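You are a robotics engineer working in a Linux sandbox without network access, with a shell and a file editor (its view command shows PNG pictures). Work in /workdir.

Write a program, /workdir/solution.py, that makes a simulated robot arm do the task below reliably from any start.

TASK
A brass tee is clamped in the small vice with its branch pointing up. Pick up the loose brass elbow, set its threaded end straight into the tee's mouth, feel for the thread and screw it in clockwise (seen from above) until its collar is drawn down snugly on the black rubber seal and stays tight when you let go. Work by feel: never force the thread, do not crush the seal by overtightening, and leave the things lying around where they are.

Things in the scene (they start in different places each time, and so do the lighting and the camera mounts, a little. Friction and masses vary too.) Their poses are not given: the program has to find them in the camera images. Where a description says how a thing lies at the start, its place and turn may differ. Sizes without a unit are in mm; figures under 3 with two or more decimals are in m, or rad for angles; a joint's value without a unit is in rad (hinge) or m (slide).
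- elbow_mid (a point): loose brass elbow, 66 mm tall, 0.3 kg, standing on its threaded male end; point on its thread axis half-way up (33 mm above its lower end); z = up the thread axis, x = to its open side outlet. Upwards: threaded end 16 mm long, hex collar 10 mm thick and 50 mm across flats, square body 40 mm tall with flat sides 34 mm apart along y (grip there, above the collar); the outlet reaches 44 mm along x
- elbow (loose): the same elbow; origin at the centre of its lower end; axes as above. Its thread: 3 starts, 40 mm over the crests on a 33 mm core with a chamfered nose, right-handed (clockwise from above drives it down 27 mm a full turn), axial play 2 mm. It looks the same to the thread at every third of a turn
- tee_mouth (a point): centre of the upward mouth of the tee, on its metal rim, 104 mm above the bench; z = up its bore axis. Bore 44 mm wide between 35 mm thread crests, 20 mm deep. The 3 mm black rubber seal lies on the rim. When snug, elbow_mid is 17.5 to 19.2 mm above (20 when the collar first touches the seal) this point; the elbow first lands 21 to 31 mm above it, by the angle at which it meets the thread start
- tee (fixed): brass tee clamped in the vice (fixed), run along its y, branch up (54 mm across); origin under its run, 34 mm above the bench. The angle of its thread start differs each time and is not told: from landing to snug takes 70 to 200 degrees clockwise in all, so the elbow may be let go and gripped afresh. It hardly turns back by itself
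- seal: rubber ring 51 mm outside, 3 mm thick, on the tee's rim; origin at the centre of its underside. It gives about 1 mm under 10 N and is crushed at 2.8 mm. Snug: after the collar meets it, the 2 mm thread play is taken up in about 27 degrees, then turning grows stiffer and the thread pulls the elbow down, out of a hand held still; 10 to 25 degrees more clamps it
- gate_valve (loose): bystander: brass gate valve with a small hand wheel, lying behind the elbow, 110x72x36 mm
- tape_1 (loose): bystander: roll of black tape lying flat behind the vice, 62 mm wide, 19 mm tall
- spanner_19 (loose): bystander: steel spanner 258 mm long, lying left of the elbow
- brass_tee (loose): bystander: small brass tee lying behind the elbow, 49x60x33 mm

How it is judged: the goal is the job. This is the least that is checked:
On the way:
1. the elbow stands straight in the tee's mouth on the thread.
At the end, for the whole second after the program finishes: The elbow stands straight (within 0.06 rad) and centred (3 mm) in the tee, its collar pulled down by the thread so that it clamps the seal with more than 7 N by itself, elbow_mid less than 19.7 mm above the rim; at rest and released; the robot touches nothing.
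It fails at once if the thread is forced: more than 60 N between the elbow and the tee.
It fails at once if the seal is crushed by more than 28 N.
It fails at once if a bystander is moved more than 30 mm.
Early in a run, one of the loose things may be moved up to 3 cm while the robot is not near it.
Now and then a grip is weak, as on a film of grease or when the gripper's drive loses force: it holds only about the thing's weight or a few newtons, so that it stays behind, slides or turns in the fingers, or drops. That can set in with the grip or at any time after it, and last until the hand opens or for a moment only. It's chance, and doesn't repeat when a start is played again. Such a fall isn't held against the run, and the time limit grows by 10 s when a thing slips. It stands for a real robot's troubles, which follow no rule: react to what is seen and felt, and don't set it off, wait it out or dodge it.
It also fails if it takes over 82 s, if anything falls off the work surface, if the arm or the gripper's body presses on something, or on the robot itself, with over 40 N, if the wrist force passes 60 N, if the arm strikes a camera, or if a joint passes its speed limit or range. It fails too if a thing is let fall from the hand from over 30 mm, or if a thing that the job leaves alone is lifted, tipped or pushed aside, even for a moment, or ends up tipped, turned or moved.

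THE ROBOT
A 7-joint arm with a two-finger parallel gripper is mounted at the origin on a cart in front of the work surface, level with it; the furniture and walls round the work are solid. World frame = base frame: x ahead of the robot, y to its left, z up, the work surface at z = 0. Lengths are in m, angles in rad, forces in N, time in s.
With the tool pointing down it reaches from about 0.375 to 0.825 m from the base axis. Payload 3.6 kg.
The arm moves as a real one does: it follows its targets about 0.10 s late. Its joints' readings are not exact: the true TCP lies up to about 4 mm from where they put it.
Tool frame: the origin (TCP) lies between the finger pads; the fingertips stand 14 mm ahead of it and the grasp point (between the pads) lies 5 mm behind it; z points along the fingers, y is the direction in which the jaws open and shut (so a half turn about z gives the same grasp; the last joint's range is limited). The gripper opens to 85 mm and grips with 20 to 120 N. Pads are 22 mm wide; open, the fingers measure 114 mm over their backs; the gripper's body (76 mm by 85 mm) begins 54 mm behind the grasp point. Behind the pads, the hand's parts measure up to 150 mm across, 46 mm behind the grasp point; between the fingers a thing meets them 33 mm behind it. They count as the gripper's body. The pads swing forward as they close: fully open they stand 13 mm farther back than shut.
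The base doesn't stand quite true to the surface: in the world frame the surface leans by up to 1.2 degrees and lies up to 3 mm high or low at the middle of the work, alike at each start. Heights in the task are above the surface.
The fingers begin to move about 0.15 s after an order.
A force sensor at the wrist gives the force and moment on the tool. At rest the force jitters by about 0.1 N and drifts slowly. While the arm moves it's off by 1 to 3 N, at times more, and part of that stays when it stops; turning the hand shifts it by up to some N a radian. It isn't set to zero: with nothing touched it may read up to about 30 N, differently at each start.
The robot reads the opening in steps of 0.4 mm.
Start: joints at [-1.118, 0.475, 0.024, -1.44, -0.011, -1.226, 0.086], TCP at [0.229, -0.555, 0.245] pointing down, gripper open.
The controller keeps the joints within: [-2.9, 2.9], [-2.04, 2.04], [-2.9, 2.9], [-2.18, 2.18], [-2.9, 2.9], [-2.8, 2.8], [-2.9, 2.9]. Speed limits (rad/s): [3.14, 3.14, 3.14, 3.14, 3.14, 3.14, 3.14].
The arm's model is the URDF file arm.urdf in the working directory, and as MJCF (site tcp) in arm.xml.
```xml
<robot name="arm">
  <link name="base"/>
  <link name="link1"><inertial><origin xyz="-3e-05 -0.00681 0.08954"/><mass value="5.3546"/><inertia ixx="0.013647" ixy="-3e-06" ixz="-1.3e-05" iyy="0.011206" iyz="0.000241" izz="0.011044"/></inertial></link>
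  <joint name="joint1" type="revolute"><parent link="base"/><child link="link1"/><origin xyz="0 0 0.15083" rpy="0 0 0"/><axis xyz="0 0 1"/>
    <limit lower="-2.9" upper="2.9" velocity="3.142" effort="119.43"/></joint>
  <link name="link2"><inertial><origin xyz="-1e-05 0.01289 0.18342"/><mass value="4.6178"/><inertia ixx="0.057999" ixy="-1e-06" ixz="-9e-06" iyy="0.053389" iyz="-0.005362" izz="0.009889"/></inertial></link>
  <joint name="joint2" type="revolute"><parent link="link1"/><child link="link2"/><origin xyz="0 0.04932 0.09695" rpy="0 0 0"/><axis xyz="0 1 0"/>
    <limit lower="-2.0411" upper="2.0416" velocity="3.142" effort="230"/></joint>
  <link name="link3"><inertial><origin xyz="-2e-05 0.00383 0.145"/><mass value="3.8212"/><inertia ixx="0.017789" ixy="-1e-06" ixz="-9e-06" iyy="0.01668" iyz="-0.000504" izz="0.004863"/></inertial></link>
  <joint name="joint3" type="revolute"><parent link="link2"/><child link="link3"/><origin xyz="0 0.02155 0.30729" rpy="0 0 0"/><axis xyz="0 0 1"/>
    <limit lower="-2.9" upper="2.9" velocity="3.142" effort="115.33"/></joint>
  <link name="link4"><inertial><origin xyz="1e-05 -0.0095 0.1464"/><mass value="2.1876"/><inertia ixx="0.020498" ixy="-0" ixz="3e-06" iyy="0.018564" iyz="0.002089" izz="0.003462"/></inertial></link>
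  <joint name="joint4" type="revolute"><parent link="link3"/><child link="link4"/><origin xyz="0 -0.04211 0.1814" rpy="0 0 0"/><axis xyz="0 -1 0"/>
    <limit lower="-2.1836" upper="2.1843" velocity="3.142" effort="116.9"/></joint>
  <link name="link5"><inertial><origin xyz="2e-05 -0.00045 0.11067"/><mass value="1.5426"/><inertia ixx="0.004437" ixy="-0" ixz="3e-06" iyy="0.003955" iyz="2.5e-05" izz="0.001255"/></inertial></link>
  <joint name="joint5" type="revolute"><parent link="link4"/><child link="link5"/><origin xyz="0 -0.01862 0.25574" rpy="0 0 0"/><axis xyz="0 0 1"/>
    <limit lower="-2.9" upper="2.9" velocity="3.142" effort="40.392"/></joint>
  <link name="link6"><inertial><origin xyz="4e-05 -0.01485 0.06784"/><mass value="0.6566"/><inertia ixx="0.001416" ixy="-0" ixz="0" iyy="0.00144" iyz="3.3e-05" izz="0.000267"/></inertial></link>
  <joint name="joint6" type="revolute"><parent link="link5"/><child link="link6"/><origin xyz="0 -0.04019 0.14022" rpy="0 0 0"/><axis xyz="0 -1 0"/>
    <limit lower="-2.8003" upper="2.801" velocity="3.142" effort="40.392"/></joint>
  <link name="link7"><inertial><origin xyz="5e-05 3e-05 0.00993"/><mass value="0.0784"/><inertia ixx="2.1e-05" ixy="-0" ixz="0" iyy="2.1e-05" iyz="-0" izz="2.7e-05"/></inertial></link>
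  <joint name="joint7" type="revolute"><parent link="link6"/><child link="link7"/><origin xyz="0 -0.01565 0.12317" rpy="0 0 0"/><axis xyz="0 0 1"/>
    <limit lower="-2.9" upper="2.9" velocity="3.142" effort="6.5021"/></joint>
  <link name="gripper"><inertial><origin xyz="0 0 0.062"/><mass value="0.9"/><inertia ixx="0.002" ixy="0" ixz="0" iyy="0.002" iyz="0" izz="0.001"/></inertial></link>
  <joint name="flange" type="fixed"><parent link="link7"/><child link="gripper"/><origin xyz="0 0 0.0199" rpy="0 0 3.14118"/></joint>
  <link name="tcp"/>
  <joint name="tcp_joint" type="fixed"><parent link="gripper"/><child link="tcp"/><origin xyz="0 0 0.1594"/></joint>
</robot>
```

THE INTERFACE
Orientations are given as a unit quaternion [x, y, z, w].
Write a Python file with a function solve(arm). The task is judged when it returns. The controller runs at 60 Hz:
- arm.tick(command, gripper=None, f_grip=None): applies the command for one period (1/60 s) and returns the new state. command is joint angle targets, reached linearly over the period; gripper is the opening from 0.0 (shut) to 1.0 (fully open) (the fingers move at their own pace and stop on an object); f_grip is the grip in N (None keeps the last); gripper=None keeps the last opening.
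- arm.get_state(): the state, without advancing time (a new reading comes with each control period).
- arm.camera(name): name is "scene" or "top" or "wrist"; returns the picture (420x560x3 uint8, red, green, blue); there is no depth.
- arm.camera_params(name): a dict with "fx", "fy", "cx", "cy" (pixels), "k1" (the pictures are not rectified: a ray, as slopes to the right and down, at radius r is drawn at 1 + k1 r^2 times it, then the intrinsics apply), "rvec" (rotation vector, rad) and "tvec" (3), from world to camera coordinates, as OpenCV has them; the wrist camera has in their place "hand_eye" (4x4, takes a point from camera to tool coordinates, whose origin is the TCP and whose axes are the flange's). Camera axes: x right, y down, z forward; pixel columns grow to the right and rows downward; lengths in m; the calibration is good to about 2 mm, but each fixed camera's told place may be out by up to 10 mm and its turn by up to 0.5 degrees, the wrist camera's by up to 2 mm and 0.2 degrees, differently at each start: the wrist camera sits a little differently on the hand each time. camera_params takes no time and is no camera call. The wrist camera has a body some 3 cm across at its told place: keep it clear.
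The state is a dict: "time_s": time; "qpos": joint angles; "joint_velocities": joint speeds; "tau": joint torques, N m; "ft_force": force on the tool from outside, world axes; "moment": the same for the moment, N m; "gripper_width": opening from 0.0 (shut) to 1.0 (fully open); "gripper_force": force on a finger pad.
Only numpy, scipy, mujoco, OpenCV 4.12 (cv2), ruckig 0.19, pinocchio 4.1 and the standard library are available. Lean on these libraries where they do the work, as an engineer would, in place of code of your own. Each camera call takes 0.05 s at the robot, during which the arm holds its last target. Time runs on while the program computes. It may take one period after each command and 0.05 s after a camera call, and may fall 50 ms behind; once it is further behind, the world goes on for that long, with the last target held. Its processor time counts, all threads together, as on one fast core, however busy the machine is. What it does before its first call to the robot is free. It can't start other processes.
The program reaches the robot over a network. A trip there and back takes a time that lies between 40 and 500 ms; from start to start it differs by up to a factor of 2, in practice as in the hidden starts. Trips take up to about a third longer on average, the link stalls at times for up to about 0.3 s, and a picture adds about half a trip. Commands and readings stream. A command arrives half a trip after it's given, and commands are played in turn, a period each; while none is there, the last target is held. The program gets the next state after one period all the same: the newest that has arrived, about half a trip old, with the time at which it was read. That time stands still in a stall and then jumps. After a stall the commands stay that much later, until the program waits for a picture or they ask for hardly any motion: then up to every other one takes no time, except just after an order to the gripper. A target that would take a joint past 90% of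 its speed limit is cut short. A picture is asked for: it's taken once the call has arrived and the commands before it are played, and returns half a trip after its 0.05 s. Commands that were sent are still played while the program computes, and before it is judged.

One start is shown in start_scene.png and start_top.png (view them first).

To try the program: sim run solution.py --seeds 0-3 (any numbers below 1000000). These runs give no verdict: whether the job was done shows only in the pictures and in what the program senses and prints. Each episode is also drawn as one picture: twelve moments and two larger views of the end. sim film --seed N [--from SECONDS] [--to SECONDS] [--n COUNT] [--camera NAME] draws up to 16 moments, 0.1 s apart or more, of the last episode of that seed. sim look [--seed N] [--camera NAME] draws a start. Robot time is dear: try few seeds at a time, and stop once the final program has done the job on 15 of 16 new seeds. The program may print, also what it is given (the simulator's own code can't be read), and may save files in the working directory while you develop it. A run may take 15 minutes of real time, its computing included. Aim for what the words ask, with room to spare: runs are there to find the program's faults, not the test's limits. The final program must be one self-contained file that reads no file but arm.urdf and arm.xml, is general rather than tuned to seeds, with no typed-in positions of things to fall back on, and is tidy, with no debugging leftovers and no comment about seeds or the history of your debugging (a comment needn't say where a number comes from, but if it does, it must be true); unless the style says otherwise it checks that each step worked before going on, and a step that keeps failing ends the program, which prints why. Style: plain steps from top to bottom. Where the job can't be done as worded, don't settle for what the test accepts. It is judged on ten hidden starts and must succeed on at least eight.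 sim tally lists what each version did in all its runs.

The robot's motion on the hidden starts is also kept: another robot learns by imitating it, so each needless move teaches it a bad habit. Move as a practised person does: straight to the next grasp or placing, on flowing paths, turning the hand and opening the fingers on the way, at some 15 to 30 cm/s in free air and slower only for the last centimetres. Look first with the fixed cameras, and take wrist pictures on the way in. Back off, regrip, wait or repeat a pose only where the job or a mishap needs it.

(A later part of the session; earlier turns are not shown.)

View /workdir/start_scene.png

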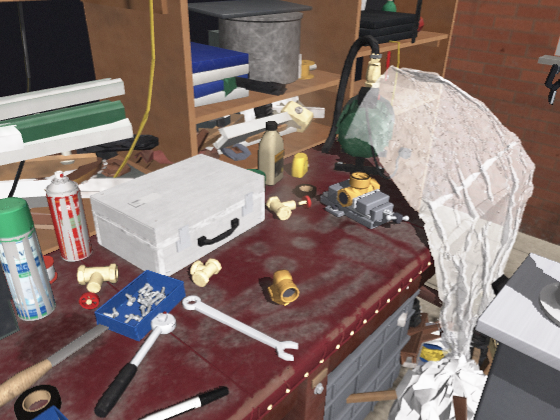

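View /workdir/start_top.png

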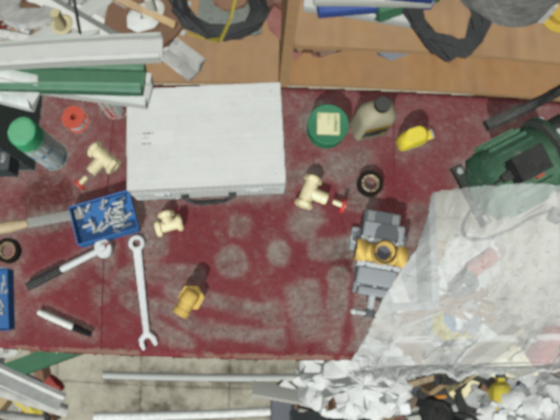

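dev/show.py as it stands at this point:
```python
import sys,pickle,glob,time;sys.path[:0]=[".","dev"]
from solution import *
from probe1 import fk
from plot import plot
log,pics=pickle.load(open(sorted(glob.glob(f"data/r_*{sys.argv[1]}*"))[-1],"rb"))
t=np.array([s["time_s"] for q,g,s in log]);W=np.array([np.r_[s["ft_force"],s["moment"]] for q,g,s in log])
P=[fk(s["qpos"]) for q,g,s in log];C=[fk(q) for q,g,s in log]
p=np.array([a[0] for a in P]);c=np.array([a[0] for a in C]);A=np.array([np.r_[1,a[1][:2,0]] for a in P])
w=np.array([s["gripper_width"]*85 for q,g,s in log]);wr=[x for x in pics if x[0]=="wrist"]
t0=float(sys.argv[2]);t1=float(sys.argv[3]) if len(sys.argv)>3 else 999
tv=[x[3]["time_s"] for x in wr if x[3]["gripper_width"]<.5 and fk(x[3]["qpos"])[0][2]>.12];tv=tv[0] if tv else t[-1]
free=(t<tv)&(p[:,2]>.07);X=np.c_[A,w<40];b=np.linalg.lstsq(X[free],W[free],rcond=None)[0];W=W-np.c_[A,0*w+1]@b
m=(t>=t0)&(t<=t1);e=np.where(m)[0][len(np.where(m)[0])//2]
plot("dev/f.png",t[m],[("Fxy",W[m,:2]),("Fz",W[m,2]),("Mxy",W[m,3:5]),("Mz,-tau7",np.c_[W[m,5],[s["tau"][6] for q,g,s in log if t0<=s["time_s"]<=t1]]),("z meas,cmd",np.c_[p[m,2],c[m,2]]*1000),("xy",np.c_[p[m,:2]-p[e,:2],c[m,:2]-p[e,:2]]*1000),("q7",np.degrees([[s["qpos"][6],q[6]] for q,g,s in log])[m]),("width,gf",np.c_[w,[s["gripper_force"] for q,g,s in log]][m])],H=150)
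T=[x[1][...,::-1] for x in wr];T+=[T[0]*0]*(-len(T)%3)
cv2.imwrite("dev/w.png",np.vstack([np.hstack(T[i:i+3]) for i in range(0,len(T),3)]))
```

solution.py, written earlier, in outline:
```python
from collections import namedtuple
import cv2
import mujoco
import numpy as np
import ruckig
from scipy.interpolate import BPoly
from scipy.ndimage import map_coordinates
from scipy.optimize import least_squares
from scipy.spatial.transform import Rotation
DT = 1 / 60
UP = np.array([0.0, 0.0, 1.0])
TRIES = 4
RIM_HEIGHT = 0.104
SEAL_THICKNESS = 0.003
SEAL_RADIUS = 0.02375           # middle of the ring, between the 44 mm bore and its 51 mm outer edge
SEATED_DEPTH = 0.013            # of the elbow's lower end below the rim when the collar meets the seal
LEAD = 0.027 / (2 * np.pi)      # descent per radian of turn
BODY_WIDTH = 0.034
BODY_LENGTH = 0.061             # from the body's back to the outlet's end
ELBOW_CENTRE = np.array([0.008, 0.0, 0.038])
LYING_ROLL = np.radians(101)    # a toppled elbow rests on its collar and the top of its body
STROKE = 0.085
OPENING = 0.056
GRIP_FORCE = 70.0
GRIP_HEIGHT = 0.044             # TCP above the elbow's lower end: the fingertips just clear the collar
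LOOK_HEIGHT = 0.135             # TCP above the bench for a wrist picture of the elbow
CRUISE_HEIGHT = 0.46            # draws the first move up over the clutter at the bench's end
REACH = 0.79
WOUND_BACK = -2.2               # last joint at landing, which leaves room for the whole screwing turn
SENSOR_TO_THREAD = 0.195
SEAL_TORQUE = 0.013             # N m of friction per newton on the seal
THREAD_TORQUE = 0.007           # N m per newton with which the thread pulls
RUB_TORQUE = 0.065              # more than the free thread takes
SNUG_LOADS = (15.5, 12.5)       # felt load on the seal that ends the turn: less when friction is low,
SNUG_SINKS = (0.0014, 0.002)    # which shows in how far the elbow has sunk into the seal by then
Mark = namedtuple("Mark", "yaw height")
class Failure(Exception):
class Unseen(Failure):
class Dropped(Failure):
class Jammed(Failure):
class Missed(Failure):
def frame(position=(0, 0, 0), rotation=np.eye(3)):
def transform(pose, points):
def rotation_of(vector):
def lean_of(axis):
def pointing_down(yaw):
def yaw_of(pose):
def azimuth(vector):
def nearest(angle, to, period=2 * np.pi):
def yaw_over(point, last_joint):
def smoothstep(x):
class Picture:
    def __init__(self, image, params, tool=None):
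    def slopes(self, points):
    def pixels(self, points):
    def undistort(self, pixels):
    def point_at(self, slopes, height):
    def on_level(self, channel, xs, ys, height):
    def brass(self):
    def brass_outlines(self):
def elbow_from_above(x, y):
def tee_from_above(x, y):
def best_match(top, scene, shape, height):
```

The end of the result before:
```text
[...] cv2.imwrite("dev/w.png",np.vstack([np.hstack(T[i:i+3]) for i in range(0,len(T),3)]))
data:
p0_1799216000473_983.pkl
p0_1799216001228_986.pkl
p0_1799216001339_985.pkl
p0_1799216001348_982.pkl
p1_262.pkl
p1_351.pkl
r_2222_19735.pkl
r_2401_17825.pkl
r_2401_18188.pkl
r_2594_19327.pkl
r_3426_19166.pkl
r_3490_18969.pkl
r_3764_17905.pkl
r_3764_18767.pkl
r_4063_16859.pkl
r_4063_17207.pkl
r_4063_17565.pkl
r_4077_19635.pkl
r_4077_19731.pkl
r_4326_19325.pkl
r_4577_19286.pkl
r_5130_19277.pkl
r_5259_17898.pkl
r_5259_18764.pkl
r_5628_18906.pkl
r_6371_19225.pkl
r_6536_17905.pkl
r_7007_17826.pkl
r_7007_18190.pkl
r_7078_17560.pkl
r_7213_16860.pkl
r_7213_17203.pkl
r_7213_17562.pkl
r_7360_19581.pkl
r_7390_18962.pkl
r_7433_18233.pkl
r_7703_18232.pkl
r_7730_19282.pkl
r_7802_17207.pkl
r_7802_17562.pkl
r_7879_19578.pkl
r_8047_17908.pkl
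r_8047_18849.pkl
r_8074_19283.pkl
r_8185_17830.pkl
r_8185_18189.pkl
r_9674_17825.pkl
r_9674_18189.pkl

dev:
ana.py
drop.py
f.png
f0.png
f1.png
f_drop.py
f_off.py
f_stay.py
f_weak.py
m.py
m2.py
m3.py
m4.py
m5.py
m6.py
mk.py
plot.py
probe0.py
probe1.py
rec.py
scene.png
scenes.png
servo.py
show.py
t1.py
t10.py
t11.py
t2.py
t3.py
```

```bash
cd /workdir && cat > dev/why.py <<'E'
import sys;sys.path[:0]=["/workdir","/workdir/dev"];sys.dont_write_bytecode=True
import solution as S, rec, numpy as np
_f=S.find_carried_elbow
def f(p,h):
    r=_f(p,h);print("slipped",r[1],"d",(r[0][:3,3]-h[:3,3])*1000,"axis",r[0][:3,2]);return r
S.find_carried_elbow=f
_n=S.find_bench_normal
def n(*a):
    r=_n(*a);print("normal deg",np.degrees(r[:2]));return r
S.find_bench_normal=n
_r=S.regrip
def r(robot,m,nn):
    print("regrip t",robot.state["time_s"],"cock",robot.cocking,"wrench",robot.wrench,"torque",robot.torque,"depth",(m-robot.measured_point)[2]*1000);_r(robot,m,nn)
S.regrip=r
def solve(arm): rec.solve(arm)
E
sim run dev/why.py --seeds 109-111 2>&1 | tail -50
```

```text
seed 109: ran (26.13 s, 0.38 s of it while the program computed)
  peaks (forces smoothed over 0.04 s; joint_speed as a share of its limit): {'wrist_N': 10.44, 'joint_speed': 0.29}
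  printed:
    normal deg [-0.1333  0.7235]
    slipped True d [4.033  0.     2.1976] axis [-0.0228  0.     -0.9997]
    Gripping afresh: the elbow sits askew in the fingers.
    regrip t 20.0 cock [-0.0253  0.2722] wrench [1.3161 0.3934 5.8225 0.0305 0.0417 0.064 ] torque 0.06545114617694518 depth 17.991277974417546
    Snug at 0.36 N m after 17 degrees, the last 17 of them sinking 0.8 mm into the seal; the elbow's end is 14.5 mm below the rim.
    Done.
    tag 9703_20080
seed 110: ran (22.42 s, 0.31 s of it while the program computed)
  peaks (forces smoothed over 0.04 s; joint_speed as a share of its limit): {'wrist_N': 11.83, 'joint_speed': 0.26}
  printed:
    normal deg [0.222  0.9377]
    slipped False d [0. 0. 0.] axis [-0. -0. -1.]
    Snug at 0.27 N m after 181 degrees, the last 36 of them sinking 1.4 mm into the seal; the elbow's end is 14.0 mm below the rim.
    Done.
    tag 9479_20071
seed 111: ran (23.83 s, 0.33 s of it while the program computed)
  peaks (forces smoothed over 0.04 s; joint_speed as a share of its limit): {'wrist_N': 8.27, 'joint_speed': 0.26}
  printed:
    normal deg [0.0138 0.8379]
    slipped False d [0. 0. 0.] axis [-0.  0. -1.]
    Snug at 0.27 N m after 158 degrees, the last 36 of them sinking 1.4 mm into the seal; the elbow's end is 13.6 mm below the rim.
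    Done.
    tag 6487_20073
seed 109 drawn, picture: /workdir/pics/film_67_109.png
seed 110 drawn, picture: /workdir/pics/film_67_110.png
seed 111 drawn, picture: /workdir/pics/film_67_111.png
3 run
```

```bash
cd /workdir && python dev/show.py 9703 6 && ls dev/*.png
```

View /workdir/dev/w.png

View /workdir/dev/f.png

```text
dev/f.png
dev/f0.png
dev/f1.png
dev/scene.png
dev/scenes.png
dev/top.png
dev/tops.png
dev/w.png
dev/w0.png
dev/w1.png
dev/wrist.png
dev/z.png
```

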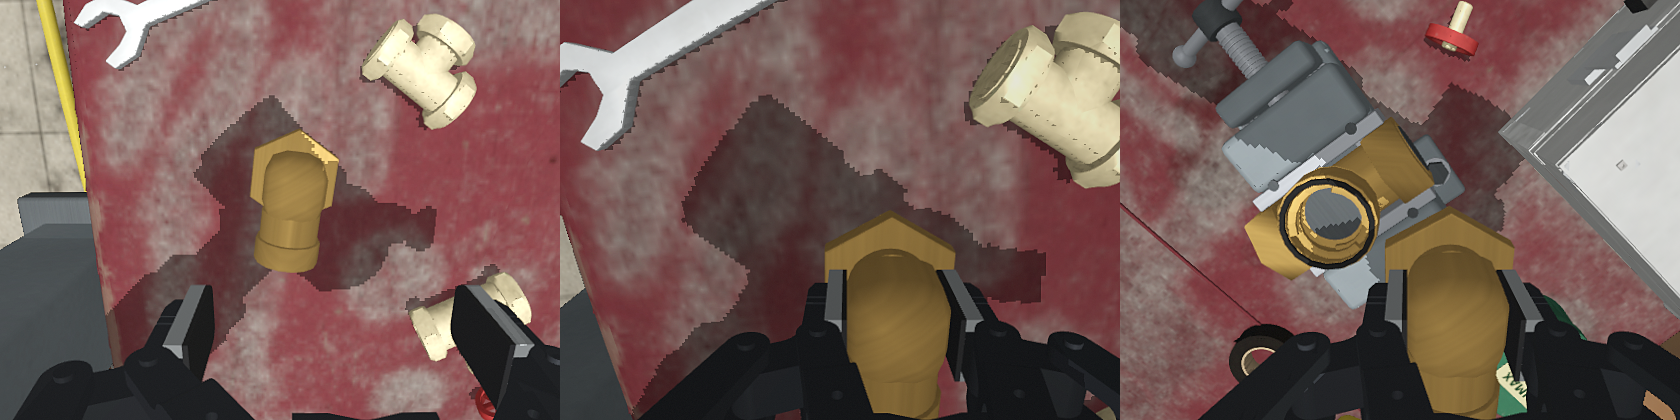

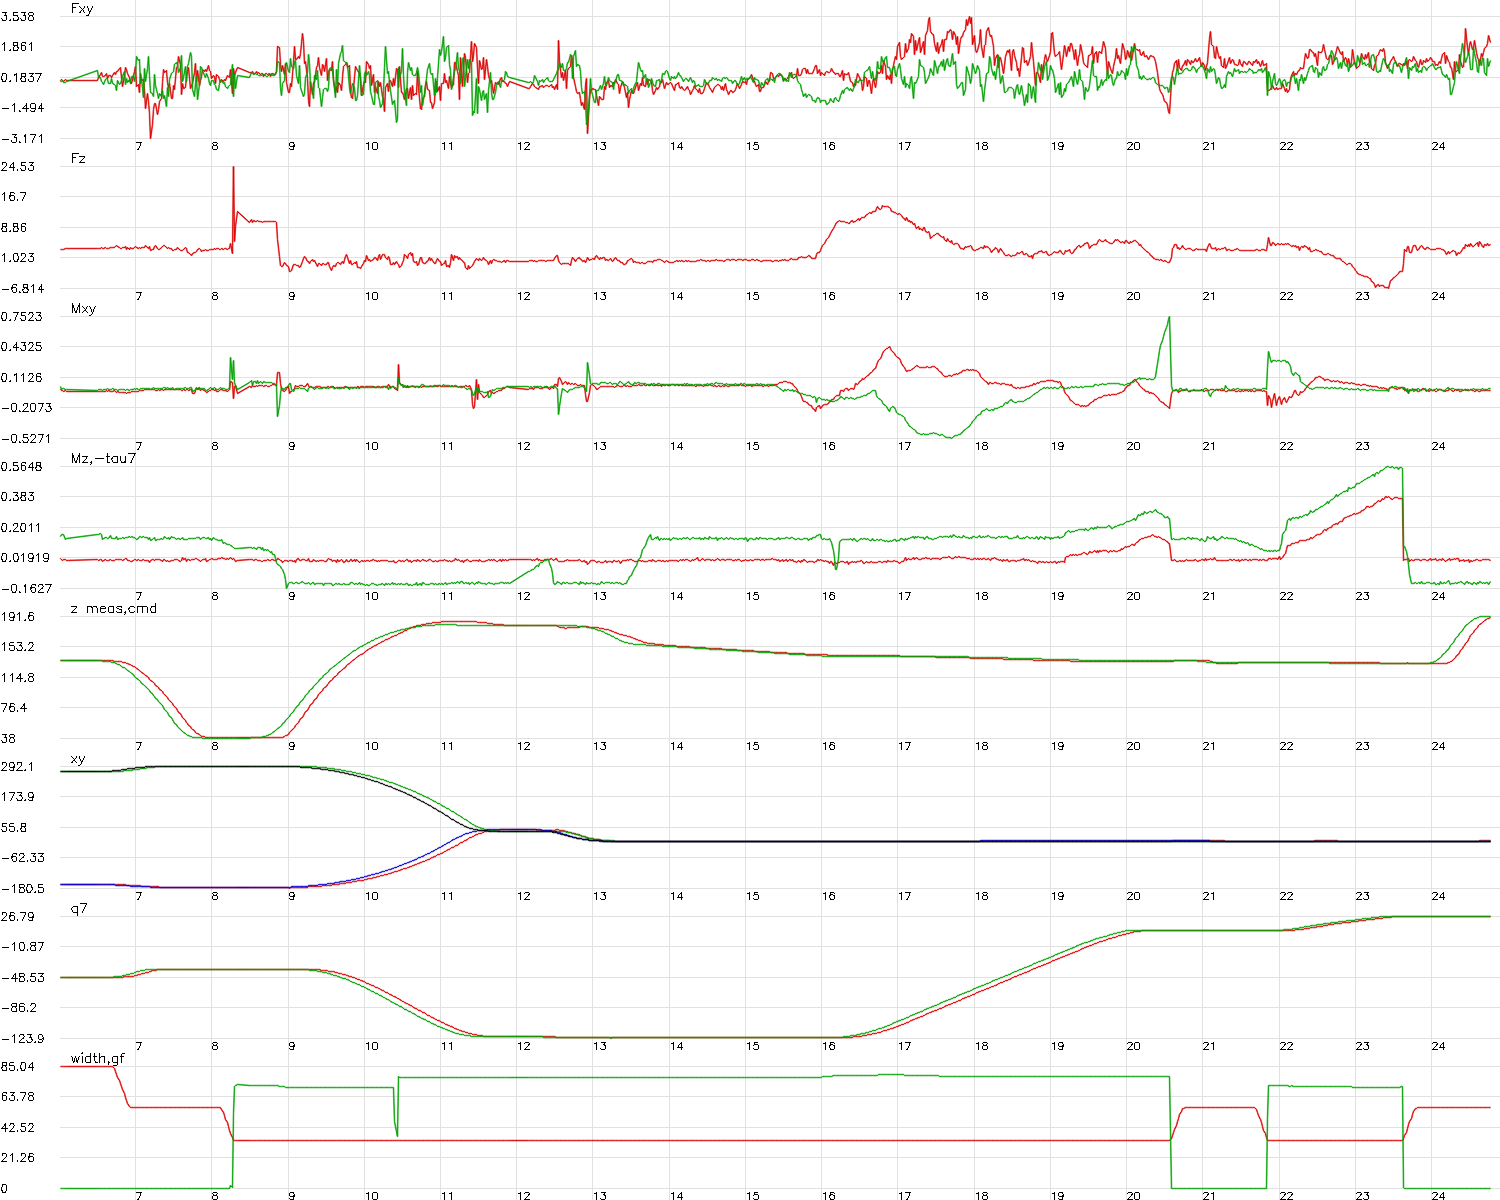

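```bash
cd /workdir && cat > dev/chk.py <<'E'
import sys,pickle,glob;sys.path[:0]=[".","dev"];sys.dont_write_bytecode=True
from solution import *
np.set_printoptions(precision=2,suppress=True,linewidth=160)
m=mujoco.MjModel.from_xml_path("arm.xml");d=mujoco.MjData(m)
def F(q):
    d.qpos[:]=q;mujoco.mj_kinematics(m,d);return frame(d.site_xpos[0],d.site_xmat[0].reshape(3,3))
for tag in sys.argv[1:]:
    log,pics=pickle.load(open(sorted(glob.glob(f"data/r_*{tag}*"))[-1],"rb"))
    P=[Picture(im,pa,F(st["qpos"]) if n=="wrist" else None) for n,im,pa,st in pics]
    e,mo=survey(P[0],P[1]);e=find_loose_elbow(P[2],e[:3,3],STANDING)
    h=find_gripped_elbow(P[3],e);h2,s=find_carried_elbow(P[4],h);mo=find_mouth(P[4],mo)
    print(tag,"elbow",e[:3,3]*1e3,"in hand",h[:3,3]*1e3,"carried",h2[:3,3]*1e3,s,"mouth",mo*1e3)
    ol=held_outline(P[4],P[4].tool@h,70)
    for nm,hh in(("gripped",h),("carried",h2)):
        er=np.abs(outline_error(P[4],P[4].tool@hh,ol));print("  ",nm,len(er),(er<1).sum(),(er<.5).sum())
    ol=held_outline(P[3],P[3].tool@h,15);er=np.abs(outline_error(P[3],P[3].tool@h,ol));print("   at grip",len(er),(er<1).sum())
    if s:
      for t in np.arange(15.5,24,.35):
        q,g,st=min(log,key=lambda l:abs(l[2]["time_s"]-t));T=F(st["qpos"])
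        print("  t%.1f"%t,"tcp-mouth",(T[:3,3]-mo)*1e3,"q7 %.0f"%np.degrees(st["qpos"][6]),"Fz %.1f Mz %.3f"%(st["ft_force"][2],st["moment"][2]),"axis",np.degrees(-T[:2,2]))
      ims=[]
      for p,hh in((P[3],h),(P[4],h2)):
        im=cv2.resize(p.image[180:420,230:430].astype(np.uint8),None,fx=4,fy=4,interpolation=cv2.INTER_CUBIC)[...,::-1].copy()
        for part in ELBOW:
            px=(p.pixels(transform(p.tool@hh,part))-(230,180)+.5)*4
            cv2.polylines(im,[cv2.convexHull(px.astype(np.int32))],True,(0,255,0),1)
        ims.append(im)
      cv2.imwrite("dev/z.png",np.hstack(ims))
E
python dev/chk.py 9479 6487 9703
```

View /workdir/dev/z.png

```text
9479 elbow [409.97 240.39  -2.29] in hand [ 1.12 -0.28 43.08] carried [ 1.12 -0.28 43.08] False mouth [427.38 106.12 104.  ]
   gripped 265 163 125
   carried 265 163 125
   at grip 229 206
6487 elbow [360.88 266.33  -3.13] in hand [ 0.14 -0.01 42.71] carried [ 0.14 -0.01 42.71] False mouth [579.87 -44.28 104.46]
   gripped 489 149 97
   carried 489 149 97
   at grip 284 143
9703 elbow [468.19 365.46  -6.12] in hand [-4.45  2.5  47.08] carried [-0.43  2.5  49.33] True mouth [647.96  75.08 102.72]
   gripped 202 12 5
   carried 202 112 77
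   at grip 358 95
  t15.5 tcp-mouth [-2.75 -0.04 42.5 ] q7 -124 Fz -17.3 Mz -0.209 axis [-1.11  1.61]
  t15.8 tcp-mouth [-2.12 -0.3  40.53] q7 -124 Fz -16.2 Mz -0.212 axis [-1.22  1.61]
  t16.2 tcp-mouth [-1.71 -0.33 39.58] q7 -124 Fz -7.6 Mz -0.221 axis [-1.29  1.6 ]
  t16.5 tcp-mouth [-1.69 -0.38 39.35] q7 -121 Fz -6.3 Mz -0.215 axis [-1.28  1.62]
  t16.9 tcp-mouth [-2.19 -0.74 38.75] q7 -113 Fz -3.9 Mz -0.189 axis [-1.13  1.72]
  t17.2 tcp-mouth [-2.11 -1.32 37.92] q7 -100 Fz -8.8 Mz -0.125 axis [-0.81  1.89]
  t17.6 tcp-mouth [-2.15 -1.24 36.96] q7 -86 Fz -10.7 Mz -0.071 axis [-0.4   1.99]
  t17.9 tcp-mouth [-2.02 -1.25 35.97] q7 -72 Fz -13.0 Mz -0.029 axis [-0.01  2.07]
  t18.3 tcp-mouth [-1.94 -1.04 34.96] q7 -58 Fz -13.7 Mz 0.026 axis [0.36 2.09]
  t18.6 tcp-mouth [-1.91 -0.54 33.85] q7 -44 Fz -14.9 Mz 0.088 axis [0.7  1.96]
  t19.0 tcp-mouth [-1.78 -0.65 32.83] q7 -30 Fz -15.0 Mz 0.124 axis [0.97 1.75]
  t19.3 tcp-mouth [-1.46 -1.34 32.02] q7 -17 Fz -12.7 Mz 0.206 axis [1.15 1.53]
  t19.7 tcp-mouth [-1.35 -1.68 31.72] q7 -4 Fz -11.6 Mz 0.269 axis [1.29 1.25]
  t20.0 tcp-mouth [-1.25 -1.75 31.45] q7 6 Fz -11.6 Mz 0.316 axis [1.32 1.02]
  t20.4 tcp-mouth [-1.18 -1.61 31.47] q7 9 Fz -16.1 Mz 0.368 axis [1.44 0.89]
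  t20.7 tcp-mouth [ 1.78 -0.96 32.57] q7 9 Fz -13.2 Mz 0.226 axis [1.   0.76]
  t21.1 tcp-mouth [ 3.06 -0.69 31.84] q7 9 Fz -12.6 Mz 0.242 axis [0.64 0.69]
  t21.4 tcp-mouth [-0.96 -2.04 29.68] q7 9 Fz -13.5 Mz 0.231 axis [-0.02  0.71]
  t21.8 tcp-mouth [-0.97 -1.39 30.16] q7 9 Fz -13.8 Mz 0.233 axis [-0.12  0.72]
  t22.1 tcp-mouth [-0.93 -1.45 30.42] q7 9 Fz -12.5 Mz 0.321 axis [-0.14  0.74]
  t22.5 tcp-mouth [-0.76 -1.03 30.26] q7 13 Fz -13.8 Mz 0.390 axis [-0.19  0.72]
  t22.8 tcp-mouth [-0.79 -0.83 29.98] q7 18 Fz -16.8 Mz 0.487 axis [-0.21  0.71]
  t23.2 tcp-mouth [-0.83 -0.8  29.77] q7 22 Fz -21.2 Mz 0.563 axis [-0.21  0.71]
  t23.5 tcp-mouth [-0.86 -0.8  29.49] q7 26 Fz -20.2 Mz 0.620 axis [-0.19  0.71]
  t23.9 tcp-mouth [-1.33 -1.21 29.47] q7 27 Fz -13.4 Mz 0.245 axis [-0.08  0.74]
```

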